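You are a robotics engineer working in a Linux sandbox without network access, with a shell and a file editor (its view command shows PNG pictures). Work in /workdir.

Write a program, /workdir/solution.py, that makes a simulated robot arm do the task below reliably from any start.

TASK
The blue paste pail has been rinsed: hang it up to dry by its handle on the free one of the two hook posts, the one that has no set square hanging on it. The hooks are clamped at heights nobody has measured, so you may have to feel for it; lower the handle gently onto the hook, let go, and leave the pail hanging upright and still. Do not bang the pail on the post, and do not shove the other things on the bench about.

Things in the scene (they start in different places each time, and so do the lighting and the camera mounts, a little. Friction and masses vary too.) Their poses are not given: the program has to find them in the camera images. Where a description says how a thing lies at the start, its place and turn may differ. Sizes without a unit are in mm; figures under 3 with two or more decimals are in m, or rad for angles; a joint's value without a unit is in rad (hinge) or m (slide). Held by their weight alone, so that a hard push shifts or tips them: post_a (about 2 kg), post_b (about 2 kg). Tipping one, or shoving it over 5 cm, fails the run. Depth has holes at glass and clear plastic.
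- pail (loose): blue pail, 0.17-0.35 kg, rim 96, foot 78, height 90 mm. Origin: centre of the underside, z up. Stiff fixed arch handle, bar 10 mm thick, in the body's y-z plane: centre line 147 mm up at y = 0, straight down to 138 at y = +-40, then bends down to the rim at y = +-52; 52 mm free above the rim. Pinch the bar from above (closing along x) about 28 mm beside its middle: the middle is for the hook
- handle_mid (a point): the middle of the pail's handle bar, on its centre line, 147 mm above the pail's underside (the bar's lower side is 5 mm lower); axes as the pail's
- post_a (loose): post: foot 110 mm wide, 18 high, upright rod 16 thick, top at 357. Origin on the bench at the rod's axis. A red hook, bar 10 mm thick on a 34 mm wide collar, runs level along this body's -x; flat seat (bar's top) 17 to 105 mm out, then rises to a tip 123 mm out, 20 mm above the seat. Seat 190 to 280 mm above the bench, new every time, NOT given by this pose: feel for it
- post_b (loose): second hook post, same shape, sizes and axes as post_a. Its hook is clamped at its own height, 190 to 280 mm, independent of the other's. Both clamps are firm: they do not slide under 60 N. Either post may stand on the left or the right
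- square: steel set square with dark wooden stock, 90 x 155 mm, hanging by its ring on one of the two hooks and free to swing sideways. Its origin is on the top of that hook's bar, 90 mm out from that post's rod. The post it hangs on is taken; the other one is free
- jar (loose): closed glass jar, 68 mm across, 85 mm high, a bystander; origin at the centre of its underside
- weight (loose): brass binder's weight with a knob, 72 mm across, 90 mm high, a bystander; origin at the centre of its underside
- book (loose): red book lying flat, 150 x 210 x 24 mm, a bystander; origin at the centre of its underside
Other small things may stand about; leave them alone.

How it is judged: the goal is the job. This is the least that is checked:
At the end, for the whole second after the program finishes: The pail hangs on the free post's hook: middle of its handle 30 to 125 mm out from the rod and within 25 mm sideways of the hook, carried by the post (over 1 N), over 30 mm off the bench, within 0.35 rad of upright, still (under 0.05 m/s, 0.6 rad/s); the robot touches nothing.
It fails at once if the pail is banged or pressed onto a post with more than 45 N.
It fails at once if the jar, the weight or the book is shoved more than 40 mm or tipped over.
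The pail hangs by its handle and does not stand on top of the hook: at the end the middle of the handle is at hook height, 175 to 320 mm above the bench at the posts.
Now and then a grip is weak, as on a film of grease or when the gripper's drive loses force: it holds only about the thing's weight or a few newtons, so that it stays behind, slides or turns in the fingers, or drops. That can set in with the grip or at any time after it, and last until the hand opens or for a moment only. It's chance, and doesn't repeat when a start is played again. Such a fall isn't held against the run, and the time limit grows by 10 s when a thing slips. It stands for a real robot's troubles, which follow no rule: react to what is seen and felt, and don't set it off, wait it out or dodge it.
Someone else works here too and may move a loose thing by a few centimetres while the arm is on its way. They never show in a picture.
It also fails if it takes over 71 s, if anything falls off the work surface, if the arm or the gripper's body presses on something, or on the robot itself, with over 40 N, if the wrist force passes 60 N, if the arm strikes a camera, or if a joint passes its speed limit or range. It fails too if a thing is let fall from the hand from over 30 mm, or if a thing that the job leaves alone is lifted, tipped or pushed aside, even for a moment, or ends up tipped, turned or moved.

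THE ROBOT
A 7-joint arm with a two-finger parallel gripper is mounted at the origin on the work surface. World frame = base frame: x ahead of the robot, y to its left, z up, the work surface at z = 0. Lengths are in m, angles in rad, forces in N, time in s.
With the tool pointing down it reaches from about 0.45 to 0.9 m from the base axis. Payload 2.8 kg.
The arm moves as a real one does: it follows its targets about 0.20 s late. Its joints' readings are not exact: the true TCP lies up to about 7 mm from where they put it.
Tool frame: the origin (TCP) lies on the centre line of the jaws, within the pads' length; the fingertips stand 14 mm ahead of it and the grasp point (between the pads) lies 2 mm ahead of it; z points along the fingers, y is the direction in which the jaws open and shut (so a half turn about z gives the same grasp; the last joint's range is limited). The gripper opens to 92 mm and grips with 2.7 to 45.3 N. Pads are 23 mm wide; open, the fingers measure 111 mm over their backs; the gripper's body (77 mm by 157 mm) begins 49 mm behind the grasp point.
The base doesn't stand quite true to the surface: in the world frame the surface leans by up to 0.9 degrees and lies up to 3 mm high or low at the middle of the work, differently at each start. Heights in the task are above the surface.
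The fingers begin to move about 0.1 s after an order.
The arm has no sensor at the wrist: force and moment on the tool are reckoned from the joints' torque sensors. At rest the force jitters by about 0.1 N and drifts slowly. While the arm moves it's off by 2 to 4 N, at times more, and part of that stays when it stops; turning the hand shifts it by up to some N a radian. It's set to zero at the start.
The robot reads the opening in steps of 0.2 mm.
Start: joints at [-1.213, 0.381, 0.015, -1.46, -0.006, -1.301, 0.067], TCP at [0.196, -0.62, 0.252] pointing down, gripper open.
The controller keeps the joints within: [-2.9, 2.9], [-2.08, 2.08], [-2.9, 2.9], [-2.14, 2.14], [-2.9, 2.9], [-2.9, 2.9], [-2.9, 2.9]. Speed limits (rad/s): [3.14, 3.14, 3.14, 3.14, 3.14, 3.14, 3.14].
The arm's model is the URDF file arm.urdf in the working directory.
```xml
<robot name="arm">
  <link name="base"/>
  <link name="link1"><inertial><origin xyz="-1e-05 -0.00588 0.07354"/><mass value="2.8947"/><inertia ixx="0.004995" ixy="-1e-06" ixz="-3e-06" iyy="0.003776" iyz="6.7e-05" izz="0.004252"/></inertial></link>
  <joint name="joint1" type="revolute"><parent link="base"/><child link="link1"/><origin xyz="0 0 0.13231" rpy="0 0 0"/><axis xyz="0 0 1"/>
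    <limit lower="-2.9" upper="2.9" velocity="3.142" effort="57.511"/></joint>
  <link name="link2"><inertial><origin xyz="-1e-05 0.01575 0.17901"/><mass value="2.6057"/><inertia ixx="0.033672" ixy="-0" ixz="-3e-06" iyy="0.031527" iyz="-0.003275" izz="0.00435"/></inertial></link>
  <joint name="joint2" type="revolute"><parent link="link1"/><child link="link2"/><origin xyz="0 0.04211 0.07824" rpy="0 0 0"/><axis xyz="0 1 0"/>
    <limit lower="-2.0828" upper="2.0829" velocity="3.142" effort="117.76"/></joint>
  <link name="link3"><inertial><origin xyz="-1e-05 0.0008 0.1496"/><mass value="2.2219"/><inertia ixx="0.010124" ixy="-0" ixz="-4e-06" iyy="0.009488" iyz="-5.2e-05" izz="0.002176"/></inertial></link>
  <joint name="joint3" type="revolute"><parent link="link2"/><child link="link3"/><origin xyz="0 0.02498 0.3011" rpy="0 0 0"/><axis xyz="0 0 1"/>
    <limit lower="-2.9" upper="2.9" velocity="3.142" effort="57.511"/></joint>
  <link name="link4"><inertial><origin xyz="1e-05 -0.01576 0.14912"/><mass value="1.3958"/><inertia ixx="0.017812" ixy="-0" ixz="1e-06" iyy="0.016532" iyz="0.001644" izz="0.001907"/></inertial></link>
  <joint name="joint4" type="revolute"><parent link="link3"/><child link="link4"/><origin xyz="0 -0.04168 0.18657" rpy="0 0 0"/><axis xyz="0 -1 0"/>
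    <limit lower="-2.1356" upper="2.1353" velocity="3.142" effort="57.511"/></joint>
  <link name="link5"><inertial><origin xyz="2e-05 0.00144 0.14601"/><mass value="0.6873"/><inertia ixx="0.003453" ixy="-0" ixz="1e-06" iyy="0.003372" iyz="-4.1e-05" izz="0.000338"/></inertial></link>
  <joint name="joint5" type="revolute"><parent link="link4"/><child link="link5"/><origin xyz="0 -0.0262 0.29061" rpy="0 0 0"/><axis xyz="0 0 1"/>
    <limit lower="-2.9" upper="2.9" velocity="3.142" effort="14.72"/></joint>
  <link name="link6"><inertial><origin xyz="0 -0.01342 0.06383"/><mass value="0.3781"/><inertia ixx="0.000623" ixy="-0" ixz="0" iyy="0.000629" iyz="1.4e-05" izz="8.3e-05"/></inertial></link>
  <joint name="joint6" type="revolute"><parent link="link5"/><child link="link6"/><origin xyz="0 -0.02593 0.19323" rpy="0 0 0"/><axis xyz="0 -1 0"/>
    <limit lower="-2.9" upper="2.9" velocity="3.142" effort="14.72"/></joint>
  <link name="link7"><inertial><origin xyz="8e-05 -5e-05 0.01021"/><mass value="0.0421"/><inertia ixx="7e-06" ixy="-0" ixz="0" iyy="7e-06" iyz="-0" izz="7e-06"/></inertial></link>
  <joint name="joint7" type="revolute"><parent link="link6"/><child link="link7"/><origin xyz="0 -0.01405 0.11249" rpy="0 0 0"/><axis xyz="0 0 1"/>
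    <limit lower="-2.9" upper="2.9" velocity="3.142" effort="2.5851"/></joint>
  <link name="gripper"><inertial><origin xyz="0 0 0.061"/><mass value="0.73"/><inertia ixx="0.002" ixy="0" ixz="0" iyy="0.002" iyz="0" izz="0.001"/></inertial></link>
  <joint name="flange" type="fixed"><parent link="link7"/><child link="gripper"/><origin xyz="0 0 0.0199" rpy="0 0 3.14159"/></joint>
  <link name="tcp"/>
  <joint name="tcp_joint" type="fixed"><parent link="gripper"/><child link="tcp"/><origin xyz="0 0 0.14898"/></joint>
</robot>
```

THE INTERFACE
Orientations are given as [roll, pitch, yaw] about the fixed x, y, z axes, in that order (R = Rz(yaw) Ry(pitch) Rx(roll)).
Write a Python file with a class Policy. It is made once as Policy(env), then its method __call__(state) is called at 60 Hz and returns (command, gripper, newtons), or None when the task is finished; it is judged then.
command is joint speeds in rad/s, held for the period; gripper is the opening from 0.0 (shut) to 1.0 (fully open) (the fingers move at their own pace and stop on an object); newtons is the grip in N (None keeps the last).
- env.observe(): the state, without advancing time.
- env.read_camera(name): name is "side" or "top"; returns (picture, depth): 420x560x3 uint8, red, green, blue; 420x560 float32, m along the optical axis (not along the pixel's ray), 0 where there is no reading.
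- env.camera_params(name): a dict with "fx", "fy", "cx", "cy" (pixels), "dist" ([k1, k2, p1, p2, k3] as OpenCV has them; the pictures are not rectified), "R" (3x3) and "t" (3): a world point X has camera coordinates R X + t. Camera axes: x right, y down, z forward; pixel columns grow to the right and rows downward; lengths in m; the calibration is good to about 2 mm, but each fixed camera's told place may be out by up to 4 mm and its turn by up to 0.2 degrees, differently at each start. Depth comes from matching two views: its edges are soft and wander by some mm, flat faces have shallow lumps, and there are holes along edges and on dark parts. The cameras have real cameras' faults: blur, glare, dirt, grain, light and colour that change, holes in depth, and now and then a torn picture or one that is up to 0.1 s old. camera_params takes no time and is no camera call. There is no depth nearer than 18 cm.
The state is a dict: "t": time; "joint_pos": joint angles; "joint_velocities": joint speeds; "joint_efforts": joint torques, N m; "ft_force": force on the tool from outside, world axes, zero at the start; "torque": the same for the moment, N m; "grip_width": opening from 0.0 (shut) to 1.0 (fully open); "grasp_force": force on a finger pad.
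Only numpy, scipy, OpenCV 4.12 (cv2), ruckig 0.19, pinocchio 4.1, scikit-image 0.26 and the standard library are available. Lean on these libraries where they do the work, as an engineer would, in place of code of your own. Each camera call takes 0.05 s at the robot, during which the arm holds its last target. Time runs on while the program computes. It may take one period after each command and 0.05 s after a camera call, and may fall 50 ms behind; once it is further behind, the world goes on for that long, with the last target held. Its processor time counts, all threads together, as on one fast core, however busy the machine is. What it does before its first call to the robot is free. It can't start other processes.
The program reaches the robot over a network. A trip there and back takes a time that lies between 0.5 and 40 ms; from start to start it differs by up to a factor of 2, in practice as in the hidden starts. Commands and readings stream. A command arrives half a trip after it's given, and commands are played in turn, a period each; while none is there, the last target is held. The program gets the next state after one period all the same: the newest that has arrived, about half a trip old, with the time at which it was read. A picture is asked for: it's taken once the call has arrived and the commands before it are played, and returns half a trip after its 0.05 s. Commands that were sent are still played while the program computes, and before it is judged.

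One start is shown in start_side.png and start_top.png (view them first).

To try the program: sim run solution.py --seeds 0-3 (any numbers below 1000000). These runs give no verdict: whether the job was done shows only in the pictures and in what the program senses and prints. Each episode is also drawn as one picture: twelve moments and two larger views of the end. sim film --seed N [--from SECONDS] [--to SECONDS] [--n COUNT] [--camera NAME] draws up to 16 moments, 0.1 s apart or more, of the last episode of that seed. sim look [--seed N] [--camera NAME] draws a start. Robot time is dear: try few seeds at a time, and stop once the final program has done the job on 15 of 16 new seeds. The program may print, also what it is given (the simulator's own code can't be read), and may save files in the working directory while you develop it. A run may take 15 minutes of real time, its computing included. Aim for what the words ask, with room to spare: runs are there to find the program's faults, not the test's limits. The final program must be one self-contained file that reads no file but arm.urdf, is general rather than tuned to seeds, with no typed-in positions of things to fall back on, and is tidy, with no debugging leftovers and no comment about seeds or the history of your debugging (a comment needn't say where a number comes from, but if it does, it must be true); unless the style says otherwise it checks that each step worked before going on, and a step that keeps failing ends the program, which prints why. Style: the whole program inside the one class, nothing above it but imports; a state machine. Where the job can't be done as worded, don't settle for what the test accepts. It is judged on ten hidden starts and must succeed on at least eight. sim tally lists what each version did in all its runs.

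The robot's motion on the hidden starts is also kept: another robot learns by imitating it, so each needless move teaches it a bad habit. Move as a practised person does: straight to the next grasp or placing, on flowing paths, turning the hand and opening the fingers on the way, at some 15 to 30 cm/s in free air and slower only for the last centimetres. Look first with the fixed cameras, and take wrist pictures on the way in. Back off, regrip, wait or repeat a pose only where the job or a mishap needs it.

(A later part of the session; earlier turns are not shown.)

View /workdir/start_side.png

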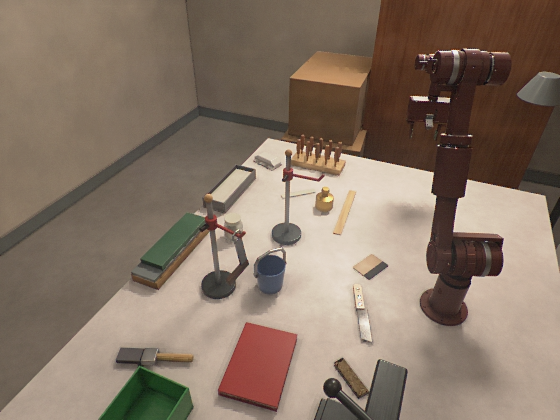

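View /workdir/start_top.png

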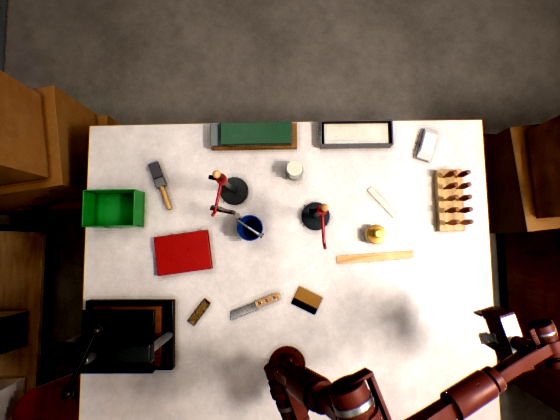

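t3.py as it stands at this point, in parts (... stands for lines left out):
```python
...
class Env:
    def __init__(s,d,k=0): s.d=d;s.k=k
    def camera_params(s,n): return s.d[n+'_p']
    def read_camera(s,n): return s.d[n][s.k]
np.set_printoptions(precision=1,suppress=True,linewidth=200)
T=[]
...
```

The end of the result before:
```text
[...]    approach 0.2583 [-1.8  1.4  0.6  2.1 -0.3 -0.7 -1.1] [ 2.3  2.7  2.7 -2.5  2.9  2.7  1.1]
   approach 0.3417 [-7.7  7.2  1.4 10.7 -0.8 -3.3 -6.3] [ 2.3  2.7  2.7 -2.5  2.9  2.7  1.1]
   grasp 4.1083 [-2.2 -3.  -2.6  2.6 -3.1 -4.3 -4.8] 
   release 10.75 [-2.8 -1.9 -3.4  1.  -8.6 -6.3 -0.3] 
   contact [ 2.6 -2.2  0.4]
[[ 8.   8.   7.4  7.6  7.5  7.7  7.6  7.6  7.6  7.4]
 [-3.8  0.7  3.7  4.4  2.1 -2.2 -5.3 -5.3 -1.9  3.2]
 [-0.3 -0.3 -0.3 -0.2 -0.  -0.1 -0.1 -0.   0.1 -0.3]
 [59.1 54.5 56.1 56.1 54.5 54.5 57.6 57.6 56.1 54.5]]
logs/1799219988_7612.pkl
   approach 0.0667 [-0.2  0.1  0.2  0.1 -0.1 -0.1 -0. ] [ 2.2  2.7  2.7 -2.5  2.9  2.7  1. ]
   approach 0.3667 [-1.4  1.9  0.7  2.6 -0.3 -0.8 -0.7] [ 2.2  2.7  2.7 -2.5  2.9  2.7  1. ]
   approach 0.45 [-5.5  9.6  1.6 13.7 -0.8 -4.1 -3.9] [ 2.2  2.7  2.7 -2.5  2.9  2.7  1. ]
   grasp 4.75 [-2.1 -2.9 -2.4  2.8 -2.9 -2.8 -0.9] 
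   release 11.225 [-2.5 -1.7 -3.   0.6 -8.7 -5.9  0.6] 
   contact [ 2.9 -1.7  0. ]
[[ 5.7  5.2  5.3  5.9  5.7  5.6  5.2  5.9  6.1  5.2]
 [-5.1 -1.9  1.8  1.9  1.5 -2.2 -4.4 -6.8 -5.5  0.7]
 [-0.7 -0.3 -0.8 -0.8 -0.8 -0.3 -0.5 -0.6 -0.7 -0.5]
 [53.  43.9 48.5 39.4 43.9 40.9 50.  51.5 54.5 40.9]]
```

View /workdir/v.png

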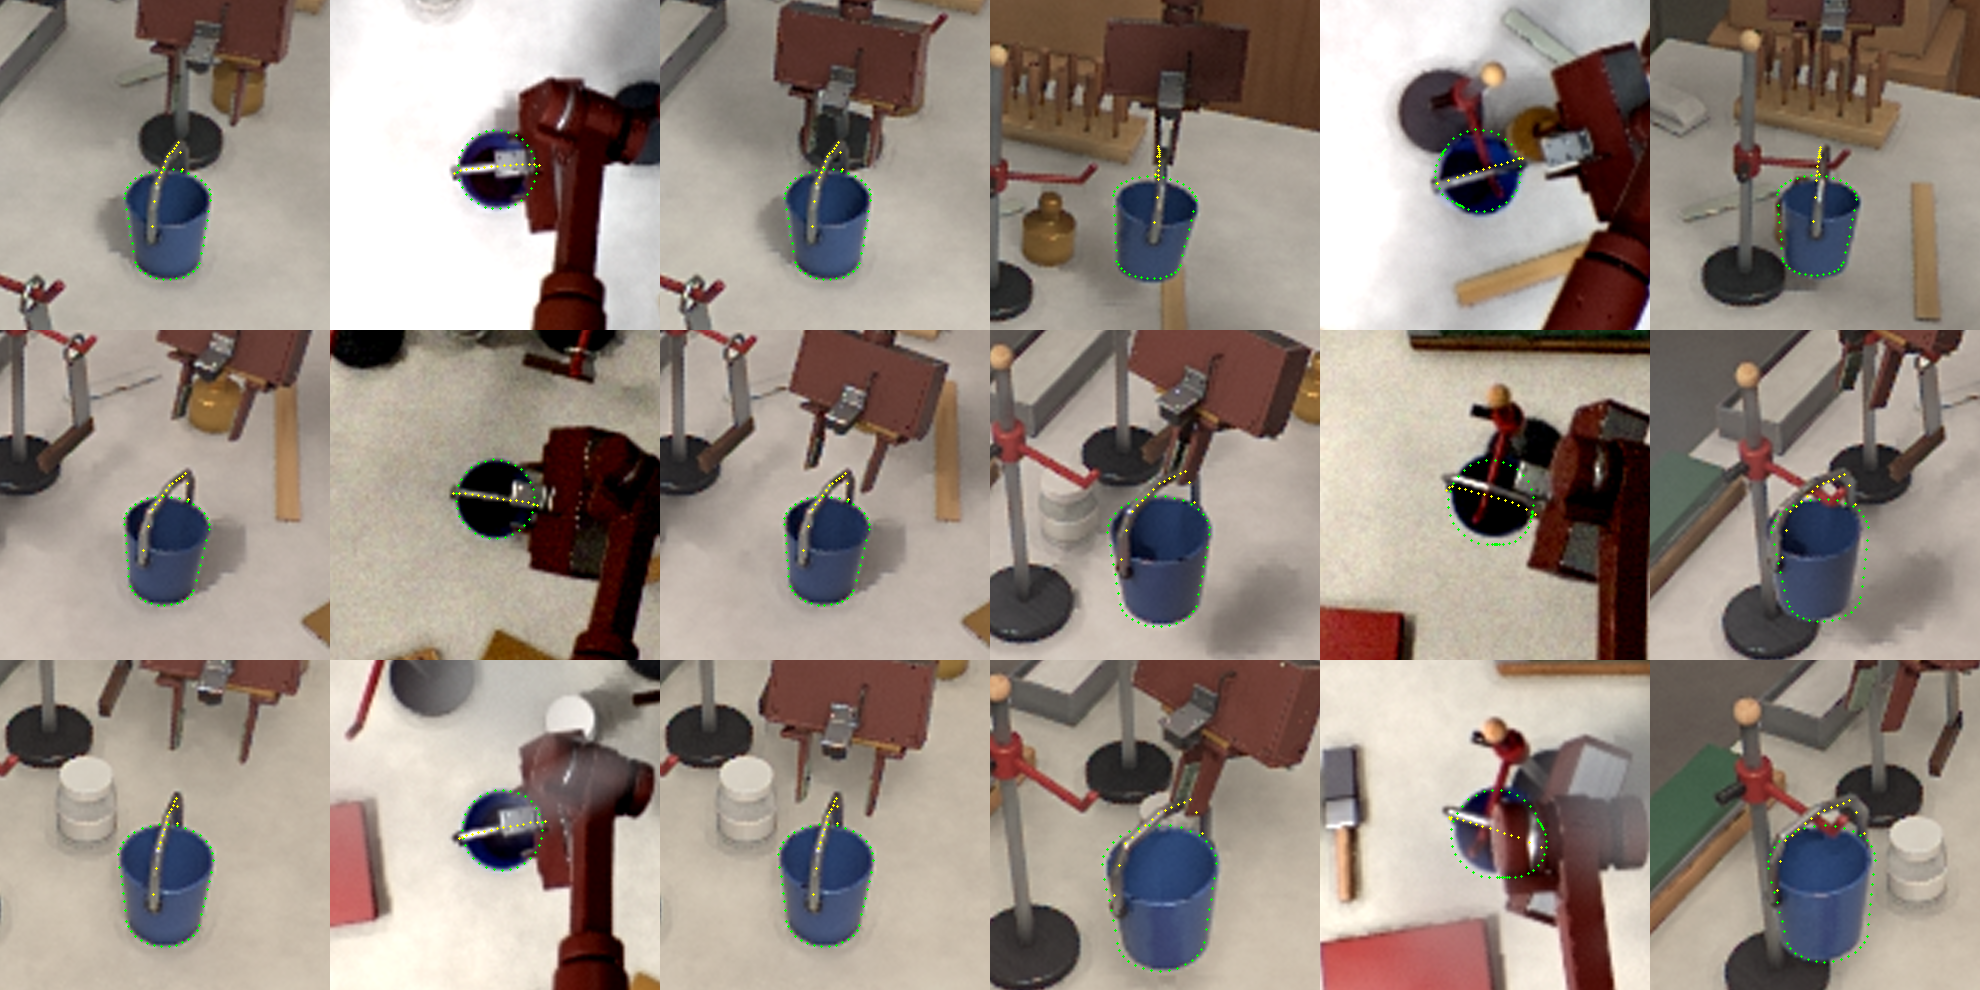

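```bash
cd /workdir; python - <<'E'
s=open('states.txt').read()
a=s.index('    def survey');b=s.index('    def hand_on_pail')
s=s[:a]+'''    def survey(self):
        """Find the bench, the posts, the set square and the pail."""
        yield
        views = self.take_both()
        self.cameras_as_told()
        self.level_cameras(views)
        rods = self.find_rods(views, self.WORK, 2)
        if len(rods) < 2:
            return self.retry("cannot see two posts", self.survey)
        yaws, seats = np.arange(-np.pi, np.pi, 0.06), np.arange(0.184, 0.29, 0.005)
        posts, supports = zip(*[self.fit_post(views, self.find_hook(views, rod, yaws, seats)) for rod in rods])
        if min(supports) < 0.45:
            return self.retry("cannot make out the hooks", self.survey)
        posts = self.adjust_cameras(views, posts)
        self.pail, support = self.find_pail(views)
        if support < 0.35:
            return self.retry("cannot see the pail", self.survey)
        signs = [self.square_evidence(views, post, self.pail) for post in posts]
        if abs(signs[0] - signs[1]) < 0.25:
            return self.retry("cannot tell which hook is free", self.survey)
        self.free, self.taken = posts[np.argmin(signs)], posts[np.argmax(signs)]
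        self.clutter = self.find_clutter(views)
        self.target = self.tcp_at(self.joints)
        return self.approach

    def approach(self):
        """Bring the open fingers round the handle, making sure on the way that nothing has been moved."""
        self.grip = self.choose_grip()
        self.opening = self.WIDE
        self.start(self.plan_approach())
        checked = self.path.length < 0.1
        while self.moving() or not self.arrived():
            if self.bumped(10.0):
                yield from self.back_off(0.06)
                return self.retry("touched something on the way to the pail", self.locate)
            if not checked and self.remaining() < 0.065:
                checked = True
                view = self.take("side")
                if not (self.pail_in_place([view]) and self.post_in_place(view, self.free)
                        and self.post_in_place(view, self.taken)):
                    yield from self.brake()
                    return self.retry("something has been moved", self.locate)
            yield
        return self.grasp

    def grasp(self):
        """Close on the handle, and look over the bench meanwhile."""
        self.opening = 0.0
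        yield
        views = self.take_both()
        in_place = self.pail_in_place(views)
        self.track_scene(views)
        yield from self.wait(1.0, until=lambda: self.width() < 0.013 and self.squeezing())
        if not (in_place and 0.007 < self.width() < 0.013):
            yield from self.let_go(self.WIDE)
            yield from self.back_off(0.06)
            return self.retry("missed the handle", self.locate)
        self.grip.hand = self.grip.pail.inverse() * self.measured_tcp()
        return self.carry

    def carry(self):
        """Take the pail to the gate in front of the hook's tip."""
        self.start(self.plan_carry())
        while self.moving():
            if self.dropped():
                return self.recover
            if not self.squeezing():
                yield from self.brake()
                return self.retry("the grip is weak", self.set_down)
            if self.bumped(10.0):
                yield from self.retrace(0.03)
                return self.retry("touched something with the pail", self.inspect)
            yield
        view = self.take("side")
        shift = self.shift_in_hand([view])
        if shift is None or not self.post_in_place(view, self.free):
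            self.halt()
            return self.inspect
        self.grip.ahead = shift[0]
        return self.thread

    def inspect(self):
        """At rest, see whether the post stands where it did and the pail is still held as it was taken."""
        yield from self.wait(0.3)
        if self.dropped():
            return self.recover
        views = self.take_both()
        before = self.free.pose.translation
        self.track_scene(views)
        shift = self.shift_in_hand(views)
        if shift is None:
            return self.retry("the pail has slipped in the fingers", self.set_down)
        self.grip.ahead = shift[0]
        if np.linalg.norm(self.free.pose.translation - before) > 0.004:
            print(f"{self.state['t']:.1f} s: the free post has been moved")
        gate = self.pail_on_hook(self.grip.gate, self.THREAD_LIFT) * self.grip.hand
        off = self.local(self.free.pose, self.target.translation) - self.local(self.free.pose, gate.translation)
        if np.hypot(off[1], off[2]) > 0.012 or off[0] < -0.025:
            self.start(self.plan_carry(end_speed=0.0))
            while self.moving():
                if self.bumped(10.0):
                    yield from self.retrace(0.03)
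                    return self.retry("touched something with the pail", self.inspect)
                yield
        return self.thread

    def thread(self):
        """Pass the handle over the hook's tip and start down towards the seat."""
        self.start(self.plan_thread())
        while self.remaining() > self.FEEL_ABOVE + self.FEEL_BELOW:
            if self.dropped():
                return self.recover
            if self.bumped(6.0):
                yield from self.retrace(self.path.length)
                return self.retry("the handle caught on the hook", self.inspect)
            yield
        return self.seat

    def seat(self):
        """Lower until the hook is felt, and stay just there: pressing on would tilt the pail about the hook."""
        while self.moving():
            if self.dropped():
                return self.recover
            rise = self.force_change(15)[2]
            if rise > 2.2:
                height = self.measured_tcp().translation[2] + rise / self.STIFFNESS
                self.halt()
                self.target.translation[2] = height
                yield from self.wait(0.35)
                return self.release
            yield
        yield from self.wait(0.2)
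        if self.hangs(self.take("side")) is not None:
            return self.release
        yield from self.retrace(self.path.length)
        return self.retry("did not feel the hook", self.inspect)

    def release(self):
        """Open the fingers and draw them off the handle."""
        yield from self.let_go(self.AJAR)
        yield from self.back_off(0.07)
        return self.verify

    def verify(self):
        """Watch the pail, a full swing at a time, until it hangs still."""
        while True:
            places, until = [], self.state["t"] + self.SWING_PERIOD
            while self.state["t"] < until:
                places.append(self.hangs(self.take("side")))
                yield
            seen = np.array([place for place in places if place is not None])
            if len(seen) <= len(places) / 2:
                return self.retry("the pail is not on the hook", self.locate)
            swing = np.sqrt(2 * seen.var(0).sum())
            if len(seen) >= len(places) - 1 and swing < self.STILL:
                print(f"{self.state['t']:.1f} s: the pail hangs {1000 * seen[:, 0].mean():.0f} mm from the rod "
                      f"and swings by {1000 * swing:.1f} mm.")
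                return None

    def set_down(self):
        """Stand a badly held pail on the nearest free part of the bench, to take it anew."""
        self.start(self.plan_set_down())
        while self.moving():
            if self.dropped():
                return self.recover
            if self.bumped(10.0) or self.remaining() < 0.035 and self.force_change(15)[2] > 5.0:
                break
            yield
        self.halt()
        yield from self.wait(0.2)
        yield from self.let_go(self.WIDE)
        yield from self.back_off(0.06)
        return self.locate

    def recover(self):
        """The pail has left the fingers: let it come to rest and see where it is."""
        yield from self.brake()
        yield from self.let_go(self.WIDE)
        yield from self.back_off(0.05)
        yield from self.wait(0.4)
        on_hook = self.hangs(self.take("side")) is not None
        return self.retry("the pail slipped out of the fingers", self.verify if on_hook else self.locate)

    def locate(self):
        """Find the pail, standing on the bench, and the other things again."""
        yield
        views = self.take_both()
        pail, support = self.find_pail(views)
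        if support < 0.35:
            yield from self.wait(0.4)
            return self.retry("cannot see the pail standing", self.locate)
        self.pail = pail
        self.track_scene(views)
        return self.approach

    # ------------------------------------------------------------------ senses

    def width(self):
        return self.state["grip_width"] * self.OPENING

    def dropped(self):
        return self.width() < 0.005

    def squeezing(self):
        return max(self.squeezes) > 0.5 * self.GRIP_FORCE

    def force_change(self, periods):
        """The force now, less what it was a while ago: the reading's offset changes only slowly."""
        history = np.array(self.forces)
        return history[-2:].mean(0) - history[-periods - 10:][:10].mean(0)

    def bumped(self, newtons):
        return np.linalg.norm(self.force_change(12)) > newtons

    def pail_in_place(self, views):
        seen, support = self.fit_pail(views, self.pail, (0.02, 0.02, 1e-5, 1e-5, 1e-5))
        return support > 0.35 and np.linalg.norm(seen.translation - self.pail.translation) < 0.008

    def post_in_place(self, view, post):
        seen, support = self.fit_post([view], post, (0.01, 0.01, 0.1, 1e-5))
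        marks = [(0, 0, 0), (0.1, 0, 0)]
        return support > 0.35 and np.linalg.norm(self.place(seen.pose, marks) - self.place(post.pose, marks), axis=1).max() < 0.008

    def shift_in_hand(self, views):
        """How far the pail's body is from where the hand should hold it, in its own frame; None if it has slipped."""
        expected = views[-1].tcp * self.grip.hand.inverse()
        seen, support = self.fit_pail(views, expected, (0.02, 0.02, 0.02, 1e-5, 1e-5), reaches=(0.014, 0.009, 0.005, 0.003))
        shift = self.local(expected, seen.translation)
        self.note("hand", shift, support)
        return shift if support > 0.35 and abs(shift[0]) < 0.018 and np.hypot(shift[1], shift[2]) < 0.011 else None

    def hangs(self, view):
        """Where the pail's body is in the free post's plan, if it hangs on the hook; otherwise None."""
        fits = []
        for out, swung in ((self.grip.out, 0.0), (self.grip.out, 0.2), (self.grip.out, -0.2), (0.06, 0.0), (0.105, 0.0)):
            pivot = self.pose([0, 0, self.ARCH[1][0] - self.BAR])
            guess = self.pail_on_hook(out, 0) * pivot * pin.SE3(pin.exp3(np.array([swung, 0, 0])), np.zeros(3)) * pivot.inverse()
            fits.append(self.fit_pail([view], guess, (0.02, 0.001, 0.001, 0.2, 0.005), pivot.translation, (0.014, 0.008, 0.004, 0.003)))
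            if fits[-1][1] > 0.6:
                break
        pail, support = max(fits, key=lambda fit: fit[1])
        body = self.local(self.free.pose, self.place(pail, [0, 0, 0.045]))
        self.note("hangs", body, support)
        return body[:2] if support > 0.35 else None

    def note(self, *a):
        pass

    def track_scene(self, views):
        """Follow the posts, should they have been moved, and map the other things anew."""
        self.free, self.taken = self.track_post(views, self.free), self.track_post(views, self.taken)
        self.clutter = self.find_clutter(views)

    def track_post(self, views, post):
        if self.post_in_place(views[-1], post):
            return post
        centre = post.pose.translation
        for rod in self.find_rods(views, (centre - 0.08, centre + 0.08), 1):
            guess = self.find_hook(views, rod, self.yaw_of(post.pose) + np.arange(-0.6, 0.6, 0.04), [post.seat])
            seen, support = self.fit_post(views, guess, (0.01, 0.01, 0.1, 1e-5))
            if support > 0.35:
                return seen
        return post

    # ------------------------------------------------------------------ planning

'''+s[b:]
def sub(name,new,nxt):
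    global s
    a=s.index('    def '+name+'(');b=s.index(nxt,a);s=s[:a]+new+s[b:]
s=s.replace("def hand_on_pail(self, side, lean):","def hand_on_pail(self, side, lean, facing):").replace("jaws = np.array([-1.0, 0.0, 0.0])","jaws = np.array([facing, 0.0, 0.0])")
s=s.replace("""        The hand leans outward, which keeps its long body clear of the rod when the handle is on the hook.
""","""        The hand leans outward, which keeps its long body clear of the rod when the handle is on the hook.
        `facing` (+-1) picks one of the two grasps that are half a turn apart.
""")
sub('choose_grip','''    def last_joint(self, poses):
        """Roughly, the last joint's angles as the hand goes from the present target through `poses`."""
        poses = [self.target, *poses]
        wrists = np.array([self.place(pose, [0, 0, -self.WRIST]) for pose in poses])
        jaws = np.array([pose.rotation[:, 1] for pose in poses])
        angles = np.arctan2(wrists[:, 1], wrists[:, 0]) - np.unwrap(np.arctan2(jaws[:, 1], jaws[:, 0]))
        return self.joints[6] + angles[1:] - angles[0]

    def choose_grip(self):
        """The side and lean that leave the most room, both at the pail and at the hook."""
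        hung = self.yaw_of(self.pail_on_hook(0, 0))
        turn = (self.yaw_of(self.pail) - hung + np.pi / 2) % np.pi - np.pi / 2
        pail = self.pose(self.pail.translation, hung + turn)
        balls, others = self.obstacles(), self.obstacles(with_free=False)
        grips = []
        for side, (lean, out, lean_cost), (gate, gate_cost) in product((-1, 1), self.LEANS, self.GATES):
            pails = [pail, self.pose(0.04 * self.UP) * pail, self.pail_on_hook(gate, self.THREAD_LIFT), self.pail_on_hook(out, 0)]
            hands = [self.hand_on_pail(side, lean, facing) for facing in (-1, 1)]
            angles = np.array([self.last_joint([p * hand for p in pails[1:3]]) for hand in hands])
            twists = 0.1 * np.maximum(np.abs(angles).max(1) - 2.3, 0) + 0.002 * np.abs(
                [pin.log3(self.target.rotation.T @ (pail * hand).rotation)[2] for hand in hands])
            hand = hands[np.argmin(twists)]
            poses = [p * hand for p in pails]
            positions, rotations = np.array([p.translation for p in poses]), np.array([p.rotation for p in poses])
            margins = np.r_[self.clearance(positions[:2], rotations[:2], balls),
                            self.clearance(positions[2:], rotations[2:], others, hand),
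                            self.spare_reach(positions, rotations) + 0.015]
            # On the far side of the handle the hand does not hide the pail and the hook from the side camera.
            hides = self.local(pail, self.cameras["side"].pose.translation)[1] * side > 0
            cost = np.sum(np.maximum(0.035 - margins, 0) ** 2) / 0.02 + lean_cost + gate_cost + twists.min() + 0.005 * hides
            grips.append(SimpleNamespace(pail=pail, hand=hand, gate=gate, out=out, ahead=0.0, cost=cost))
        return min(grips, key=lambda grip: grip.cost)

''','    def curve(')
s=s.replace("0.281 * rotations","self.WRIST * rotations")
sub('plan_carry','''    def plan_carry(self, end_speed=0.06):
        goal = self.pail_on_hook(self.grip.gate, self.THREAD_LIFT) * self.grip.hand
        here, end = self.target.translation, goal.translation
        out = self.free.pose.rotation[:, 0]
        options = []
        if end[2] - here[2] > 0.03:
            for lift, back, run in product((0.04, 0.09, 0.15), (-0.04, 0.0, 0.05, 0.1, 0.16), (0.025, 0.05)):
                lifted = here + lift * self.UP + max(back, 0) * 0.6 * out
                entry = end + run * out
                options.append([here + 0.025 * self.UP, lifted, (lifted + entry) / 2 + back * out, entry, end + 0.012 * out, end])
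        else:
            options = [[here + back * out, end + back * out, end] for back in (0.002, 0.03, 0.06)]
        curve = self.best_curve(options, goal.rotation, (0.08, 0.9), self.grip.hand)
        return self.timed(curve, ((0.012, 0.06), (0.08, 0.22)), end_speed=end_speed)

    def plan_thread(self):
        """Along the hook and down onto its seat, allowing for how far ahead of its place the pail was seen."""
        out = self.grip.out + np.clip(self.grip.ahead, -0.008, 0.008)
        stations = [(0.14, self.THREAD_LIFT), (0.115, self.THREAD_LIFT), (out, self.THREAD_LIFT), (out, 0.018), (out, -self.FEEL_BELOW)]
        poses = [self.pail_on_hook(*station) * self.grip.hand for station in stations]
        curve = self.curve([p.translation for p in poses], poses[0].rotation, (0.0, 0.3))
        slow = self.FEEL_BELOW + 0.005
        return self.timed(curve, ((slow, 0.011), (slow + 0.008, 0.045), (slow + 0.03, 0.08)),
                          start_speed=0.0 if self.path is None else self.path.end_speed)

    def plan_set_down(self):
        """Down to a spot with room for the pail and for the hand that takes it again."""
        held = self.target * self.grip.hand.inverse()
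        upright = self.pose([*held.translation[:2], 0], self.yaw_of(held)) * self.grip.hand
        steps = np.arange(-0.2, 0.21, 0.025)
        shifts = np.array([(x, y, 0) for x in steps for y in steps])
        positions, rotations = upright.translation + shifts, np.tile(upright.rotation, (len(shifts), 1, 1))
        room = self.clearance(positions, rotations, self.obstacles(), self.grip.hand)
        cost = (np.linalg.norm(shifts, axis=1) + 8 * np.maximum(0.04 - room, 0)
                + 8 * np.maximum(0.01 - self.spare_reach(positions, rotations), 0))
        end = positions[np.argmin(cost)]
        if np.linalg.norm((self.grip.pail.translation - held.translation)[:2]) < 0.03:
            end = (self.pose(self.grip.pail.translation, self.yaw_of(held)) * self.grip.hand).translation
        here, out = self.target.translation, self.free.pose.rotation[:, 0]
        over = end + max(0.7 * (here[2] - end[2]), 0.002) * self.UP
        options = [[(here + over) / 2 + back * out + rise * self.UP, over, end - 0.004 * self.UP]
                   for back, rise in product((0.0, 0.05, 0.1), (0.0, 0.06))]
        curve = self.best_curve(options, upright.rotation, (0.0, 0.8), self.grip.hand)
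        return self.timed(curve, ((0.02, 0.03), (0.06, 0.18)))

''','    def timed(')
s=s.replace("length=curve.travel[-1], start=curve.start,","length=curve.travel[-1], start=curve.start, end_speed=end_speed,")
s=s.replace("""        self.path, self.clock, self.pace = path, 0.0, 1.0
""","""        self.path, self.clock, self.pace = path, 0.0, 1.0
""")
sub('brake','''    def brake(self):
        for self.pace in np.linspace(1, 0, 10):
            yield
        self.halt()

    def retrace(self, distance):
        """Run the path backwards, by `distance` at most."""
        limit = self.remaining() + distance
        while self.clock > 0 and self.remaining() < limit:
            self.pace = -min(1.0, 0.08 / max(self.path.travel(self.clock, 1), 1e-3))
            yield
        self.halt()

    def wait(self, seconds, until=lambda: False):
        for _ in range(round(seconds / self.DT)):
            if until():
                return
            yield

    def let_go(self, opening):
        self.opening = opening
        yield from self.wait(1.0, until=lambda: self.width() > 0.6 * opening)

''','    def back_off(')
s=s.replace("""        if self.moving():
            self.clock = min(self.clock + self.pace * self.DT, self.path.duration)""","""        if self.path is not None:
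            self.clock = np.clip(self.clock + self.pace * self.DT, 0.0, self.path.duration)""")
open('states.txt','w').write(s)

s=open('percep.txt').read()
sub('take','''    def take(self, name):
        """A picture, with the hand's pose at about the moment it was taken."""
        picture, depth = self.env.read_camera(name)
        joints = (np.array(self.state["joint_pos"]) + self.env.observe()["joint_pos"]) / 2
        return SimpleNamespace(camera=self.cameras[name], picture=picture, depth=depth, tcp=self.tcp_at(joints))

    def take_both(self):
        return [self.take("top"), self.take("side")]

''','    def project(')
s=s.replace('''    def find_pail(self, views, box):
        """The upright pail in `box`, from a vote of its wall and its handle, then refined."""
        box = ((*box[0][:2], 0.03), (*box[1][:2], 0.16))''','''    def find_pail(self, views):
        """The pail standing on the bench, from a vote of the points on its wall; and its outline's support."""
        box = ((*self.WORK[0][:2], 0.03), (*self.WORK[1][:2], self.RIM[1]))''').replace("(points[:, 2] < self.RIM[1]) * (0.1 + self.blueness(colours))","0.1 + self.blueness(colours)")
s=s.replace('''        cells, counts = np.unique(np.round(points / 0.02).astype(int) @ [10 ** 6, 10 ** 3, 1] + 500000, return_counts=True)
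        cells = cells[counts >= 4]
        points = np.c_[cells // 10 ** 6, cells // 10 ** 3 % 10 ** 3 - 500, cells % 10 ** 3] * 0.02
        known = self.on_robot(points) | (self.pail_distance(self.local(self.pail, points)) < 0.022)
''','''        _, cell, counts = np.unique(np.floor(points / 0.02) @ [1e6, 1e3, 1], return_inverse=True, return_counts=True)
        points = np.array([np.bincount(cell, axis) / counts for axis in points.T]).T[counts >= 4]
        known = self.on_robot(points)
        for pail in [self.pail] + ([views[-1].tcp * self.grip.hand.inverse()] if self.opening == 0 else []):
            known |= self.pail_distance(self.local(pail, points)) < 0.025
''')
s=s.replace("ramp = self.bar_outline(eye, (0.109, 0, level + 0.0044), (0.122, 0, level + 0.019), self.BAR, 4)","ramp = self.bar_outline(eye, (0.107, 0, level + 0.005), (0.119, 0, level + 0.019), self.BAR, 4)")
open('percep.txt','w').write(s)

s=open('const.txt').read()
a=s.index('    PINCH');b=s.index('    def __init__')
s=s[:a]+'''    # The arm.
    HOME = np.array([-1.213, 0.381, 0.015, -1.46, -0.006, -1.301, 0.067])
    WRIST = 0.281           # from the TCP back to the wrist
    STIFFNESS = 4000.0      # N/m, of the arm pressing the pail on a hook

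    # The job.
    PINCH = 0.029           # where the handle is held, beside its middle
    WIDE, AJAR = 0.064, 0.036   # finger openings for picking up and for letting go
    GRIP_FORCE = 42.0
    # Choices: (the hand's lean, the handle's final distance from the rod, cost).
    LEANS = ((0.42, 0.086, 0.0), (0.3, 0.091, 0.006), (0.55, 0.084, 0.006), (0.12, 0.096, 0.03), (0.8, 0.084, 0.04))
    GATES = ((0.175, 0.0), (0.158, 0.008))  # (the handle's distance from the rod at the last look, cost)
    THREAD_LIFT = 0.032     # height above the hanging pose that centres the hook between rim and handle
    FEEL_ABOVE, FEEL_BELOW = 0.009, 0.012   # the seat is felt for within these of where it was seen
    SWING_PERIOD = 0.75
    STILL = 0.0035          # a swing of the pail's body by this much is about 0.3 rad/s
    UP = np.array([0.0, 0.0, 1.0])

'''+s[b:]
s=s.replace("self.opening, self.newtons = self.OPENING, self.FIRM","self.opening = self.OPENING").replace("self.OPENING, self.newtons","self.OPENING, self.GRIP_FORCE")
s=s.replace("self.forces = deque(maxlen=120)","self.forces, self.squeezes = deque(maxlen=30), deque(maxlen=4)")
s=s.replace('''        if self.joints is None:
            self.joints = np.array(state["joint_pos"], float)
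''','''        self.squeezes.append(state["grasp_force"])
        if self.joints is None:
            # The controller's targets start at the home pose, which the first readings miss by the joints' play.
            read = np.array(state["joint_pos"], float)
            self.joints = self.HOME.copy() if np.abs(read - self.HOME).max() < 0.006 else read
        if state["t"] > self.TIME_LIMIT:
            print("Giving up: out of time.")
            return None
''')
open('const.txt','w').write(s)
s=open('devtail.txt').read()
s=s.replace(",newtons=s.newtons","").replace("    def meddle","    def note(s,k,v,sup):\n        if k=='hand' or s.name not in('verify',): print('   ',s.state['t'],k,np.round(v*1e3,1),round(sup,2))\n    def meddle")
s=s.replace("s.env.observe()))","s.env.observe(),v.tcp))")
open('devtail.txt','w').write(s)
E
sed -i 's/p.HANG_OUT/p.grip.out/; s/depth=x\[4\])/depth=x[4],tcp=x[6])/; s/\[l for l in L if l\[.name.\]==.thread.\]\[-1\]/[l for l in L if l["name"]=="seat"][-1]/' ana.py
sed -i 's/    def read_camera(s,n): return s.d\[n\]\[s.k\]/&\n    def observe(s): return s.d["state"]/' t3.py
cat head.txt const.txt states.txt percep.txt > solution.py; python t3.py; mkdir -p old; mv logs/* old/
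```

```text
 0 survey 0.23 grip 0.02 clutter 755 side +1 lean 0.30 gate 0.175 c0.021 | 10ms 3.6s clr 66 q4 -2.11 q7 1.6 e0.00 v0.9 | 9ms 1.4s clr 21 q4 -2.11 q7 1.6 e0.00 v0.5 | 1ms 3.5s clr -8 q4 -1.94 q7 1.6 e0.00 v0.2
 1 survey 0.21 grip 0.03 clutter 709 side -1 lean 0.42 gate 0.175 c0.001 | 10ms 3.4s clr 52 q4 -1.99 q7 1.1 e0.00 v0.6 | 11ms 2.0s clr 21 q4 -1.99 q7 1.8 e0.00 v0.6 | 2ms 3.5s clr -9 q4 -1.82 q7 1.8 e0.00 v0.2
 2 survey 0.20 grip 0.02 clutter 761 side -1 lean 0.42 gate 0.175 c0.000 | 10ms 3.9s clr 59 q4 -1.96 q7 1.1 e0.00 v0.5 | 11ms 1.8s clr 21 q4 -1.93 q7 2.1 e0.00 v1.3 | 2ms 3.5s clr -9 q4 -1.78 q7 2.1 e0.00 v0.2
 3 survey 0.20 grip 0.02 clutter 766 side -1 lean 0.30 gate 0.175 c0.008 | 15ms 3.7s clr 34 q4 -1.91 q7 1.2 e0.00 v0.6 | 17ms 2.2s clr 21 q4 -1.85 q7 1.2 e0.00 v0.6 | 1ms 3.5s clr -8 q4 -1.68 q7 0.7 e0.00 v0.1
 4 survey 0.21 grip 0.03 clutter 770 side -1 lean 0.42 gate 0.175 c0.011 | 10ms 3.2s clr 25 q4 -1.73 q7 0.4 e0.00 v0.5 | 43ms 3.0s clr 21 q4 -2.00 q7 1.9 e0.00 v0.9 | 2ms 3.5s clr -9 q4 -1.85 q7 1.9 e0.00 v0.2
 5 survey 0.21 grip 0.02 clutter 740 side -1 lean 0.42 gate 0.175 c0.001 | 9ms 3.8s clr 65 q4 -1.76 q7 0.6 e0.00 v0.5 | 10ms 2.2s clr 21 q4 -1.82 q7 1.9 e0.00 v1.3 | 1ms 3.5s clr -9 q4 -1.77 q7 1.9 e0.00 v0.2
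 6 survey 0.21 grip 0.02 clutter 735 side -1 lean 0.42 gate 0.175 c0.001 | 10ms 3.1s clr 71 q4 -1.88 q7 1.1 e0.00 v0.7 | 9ms 1.4s clr 21 q4 -1.90 q7 1.2 e0.00 v0.4 | 1ms 3.5s clr -9 q4 -1.86 q7 1.3 e0.00 v0.2
 7 survey 0.20 grip 0.02 clutter 782 side -1 lean 0.30 gate 0.175 c0.006 | 14ms 3.3s clr 37 q4 -1.97 q7 0.8 e0.00 v0.5 | 17ms 1.8s clr 21 q4 -1.97 q7 1.1 e0.00 v0.5 | 1ms 3.5s clr -8 q4 -1.56 q7 1.2 e0.00 v0.2
 8 survey 0.22 grip 0.02 clutter 753 side -1 lean 0.42 gate 0.175 c0.000 | 11ms 2.9s clr 130 q4 -1.88 q7 0.7 e0.00 v0.5 | 10ms 3.3s clr 21 q4 -2.04 q7 1.8 e0.00 v0.5 | 2ms 3.5s clr -9 q4 -1.86 q7 1.7 e0.00 v0.2
 9 survey 0.21 grip 0.02 clutter 746 side -1 lean 0.42 gate 0.175 c0.005 | 9ms 4.0s clr 36 q4 -1.85 q7 0.9 e0.00 v0.5 | 42ms 1.7s clr 21 q4 -1.89 q7 1.8 e0.00 v1.2 | 1ms 3.5s clr -9 q4 -1.85 q7 1.8 e0.00 v0.2
10 survey 0.22 grip 0.02 clutter 758 side -1 lean 0.12 gate 0.175 c0.032 | 15ms 3.5s clr 30 q4 -1.98 q7 0.8 e0.00 v0.6 | 24ms 1.6s clr 21 q4 -1.93 q7 1.0 e0.00 v0.5 | 1ms 3.4s clr -3 q4 -1.70 q7 1.1 e0.00 v0.2
11 survey 0.21 grip 0.02 clutter 779 side +1 lean 0.42 gate 0.175 c0.009 | 7ms 4.2s clr 59 q4 -2.09 q7 0.7 e0.00 v0.7 | 49ms 2.8s clr 21 q4 -1.96 q7 0.6 e0.00 v0.4 | 2ms 3.5s clr -9 q4 -1.37 q7 0.5 e0.00 v0.1
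12 survey 0.19 grip 0.01 clutter 749 side -1 lean 0.42 gate 0.175 c0.001 | 8ms 2.8s clr 116 q4 -1.99 q7 0.9 e0.00 v0.7 | 7ms 1.6s clr 21 q4 -1.99 q7 1.2 e0.00 v0.4 | 1ms 3.5s clr -9 q4 -1.88 q7 1.2 e0.00 v0.2
13 survey 0.20 grip 0.02 clutter 757 side +1 lean 0.30 gate 0.175 c0.012 | 9ms 3.2s clr 48 q4 -2.11 q7 1.2 e0.00 v0.8 | 15ms 1.7s clr 21 q4 -2.11 q7 1.6 e0.00 v0.8 | 2ms 3.5s clr -8 q4 -1.73 q7 1.6 e0.00 v0.2
14 survey 0.20 grip 0.02 clutter 757 side -1 lean 0.42 gate 0.175 c0.064 | 22ms 4.0s clr 10 q4 -1.88 q7 1.3 e0.00 v0.7 | 24ms 2.1s clr 10 q4 -1.88 q7 1.3 e0.00 v0.7 | 2ms 3.5s clr -9 q4 -1.62 q7 0.9 e0.00 v0.2
15 survey 0.18 grip 0.01 clutter 734 side +1 lean 0.42 gate 0.175 c0.009 | 8ms 4.4s clr 54 q4 -1.98 q7 0.5 e0.00 v0.7 | 49ms 2.5s clr 21 q4 -1.82 q7 0.5 e0.00 v0.5 | 1ms 3.5s clr -9 q4 -1.10 q7 0.6 e0.00 v0.2
16 survey 0.20 grip 0.02 clutter 754 side +1 lean 0.30 gate 0.175 c0.012 | 7ms 3.3s clr 47 q4 -2.08 q7 0.8 e0.00 v0.6 | 12ms 1.7s clr 21 q4 -2.08 q7 1.7 e0.00 v1.2 | 1ms 3.5s clr -8 q4 -1.67 q7 1.7 e0.00 v0.2
17 survey 0.23 grip 0.02 clutter 762 side +1 lean 0.12 gate 0.175 c0.166 | 20ms 4.3s clr 36 q4 -2.11 q7 1.3 e0.00 v2.0 | 75ms 2.9s clr -5 q4 -2.11 q7 1.6 e0.00 v0.6 | 2ms 3.4s clr -5 q4 -1.75 q7 1.5 e0.00 v0.2
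18 survey 0.23 grip 0.02 clutter 752 side -1 lean 0.30 gate 0.175 c0.007 | 18ms 3.5s clr 34 q4 -1.82 q7 0.7 e0.00 v0.5 | 7ms 1.7s clr 21 q4 -1.82 q7 1.5 e0.00 v1.3 | 1ms 3.5s clr -8 q4 -1.75 q7 1.5 e0.00 v0.2
19 survey 0.23 grip 0.04 clutter 742 side +1 lean 0.42 gate 0.175 c0.005 | 12ms 3.9s clr 42 q4 -2.11 q7 1.8 e0.00 v1.6 | 14ms 1.7s clr 21 q4 -2.09 q7 2.0 e0.00 v0.7 | 1ms 3.5s clr -9 q4 -1.69 q7 2.0 e0.00 v0.2
20 survey 0.21 grip 0.02 clutter 749 side -1 lean 0.30 gate 0.175 c0.020 | 9ms 3.5s clr 55 q4 -2.10 q7 1.6 e0.00 v0.8 | 22ms 2.1s clr 21 q4 -2.10 q7 1.6 e0.00 v0.8 | 1ms 3.5s clr -8 q4 -1.60 q7 1.0 e0.00 v0.2
21 survey 0.20 grip 0.02 clutter 770 side -1 lean 0.42 gate 0.175 c0.004 | 8ms 2.7s clr 124 q4 -2.06 q7 1.1 e0.00 v1.0 | 32ms 2.9s clr 21 q4 -2.06 q7 1.8 e0.00 v0.5 | 1ms 3.5s clr -9 q4 -1.85 q7 1.8 e0.00 v0.2
22 survey 0.20 grip 0.03 clutter 751 side -1 lean 0.42 gate 0.175 c0.000 | 11ms 4.0s clr 51 q4 -1.97 q7 1.1 e0.00 v0.5 | 9ms 1.8s clr 21 q4 -1.93 q7 2.1 e0.00 v1.2 | 1ms 3.5s clr -9 q4 -1.84 q7 2.1 e0.00 v0.2
23 survey 0.21 grip 0.02 clutter 774 side +1 lean 0.55 gate 0.175 c0.024 | 21ms 4.4s clr 28 q4 -2.09 q7 2.4 e0.00 v1.3 | 40ms 2.0s clr 21 q4 -2.11 q7 2.4 e0.00 v0.7 | 1ms 3.6s clr -7 q4 -2.01 q7 1.9 e0.00 v0.2
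```

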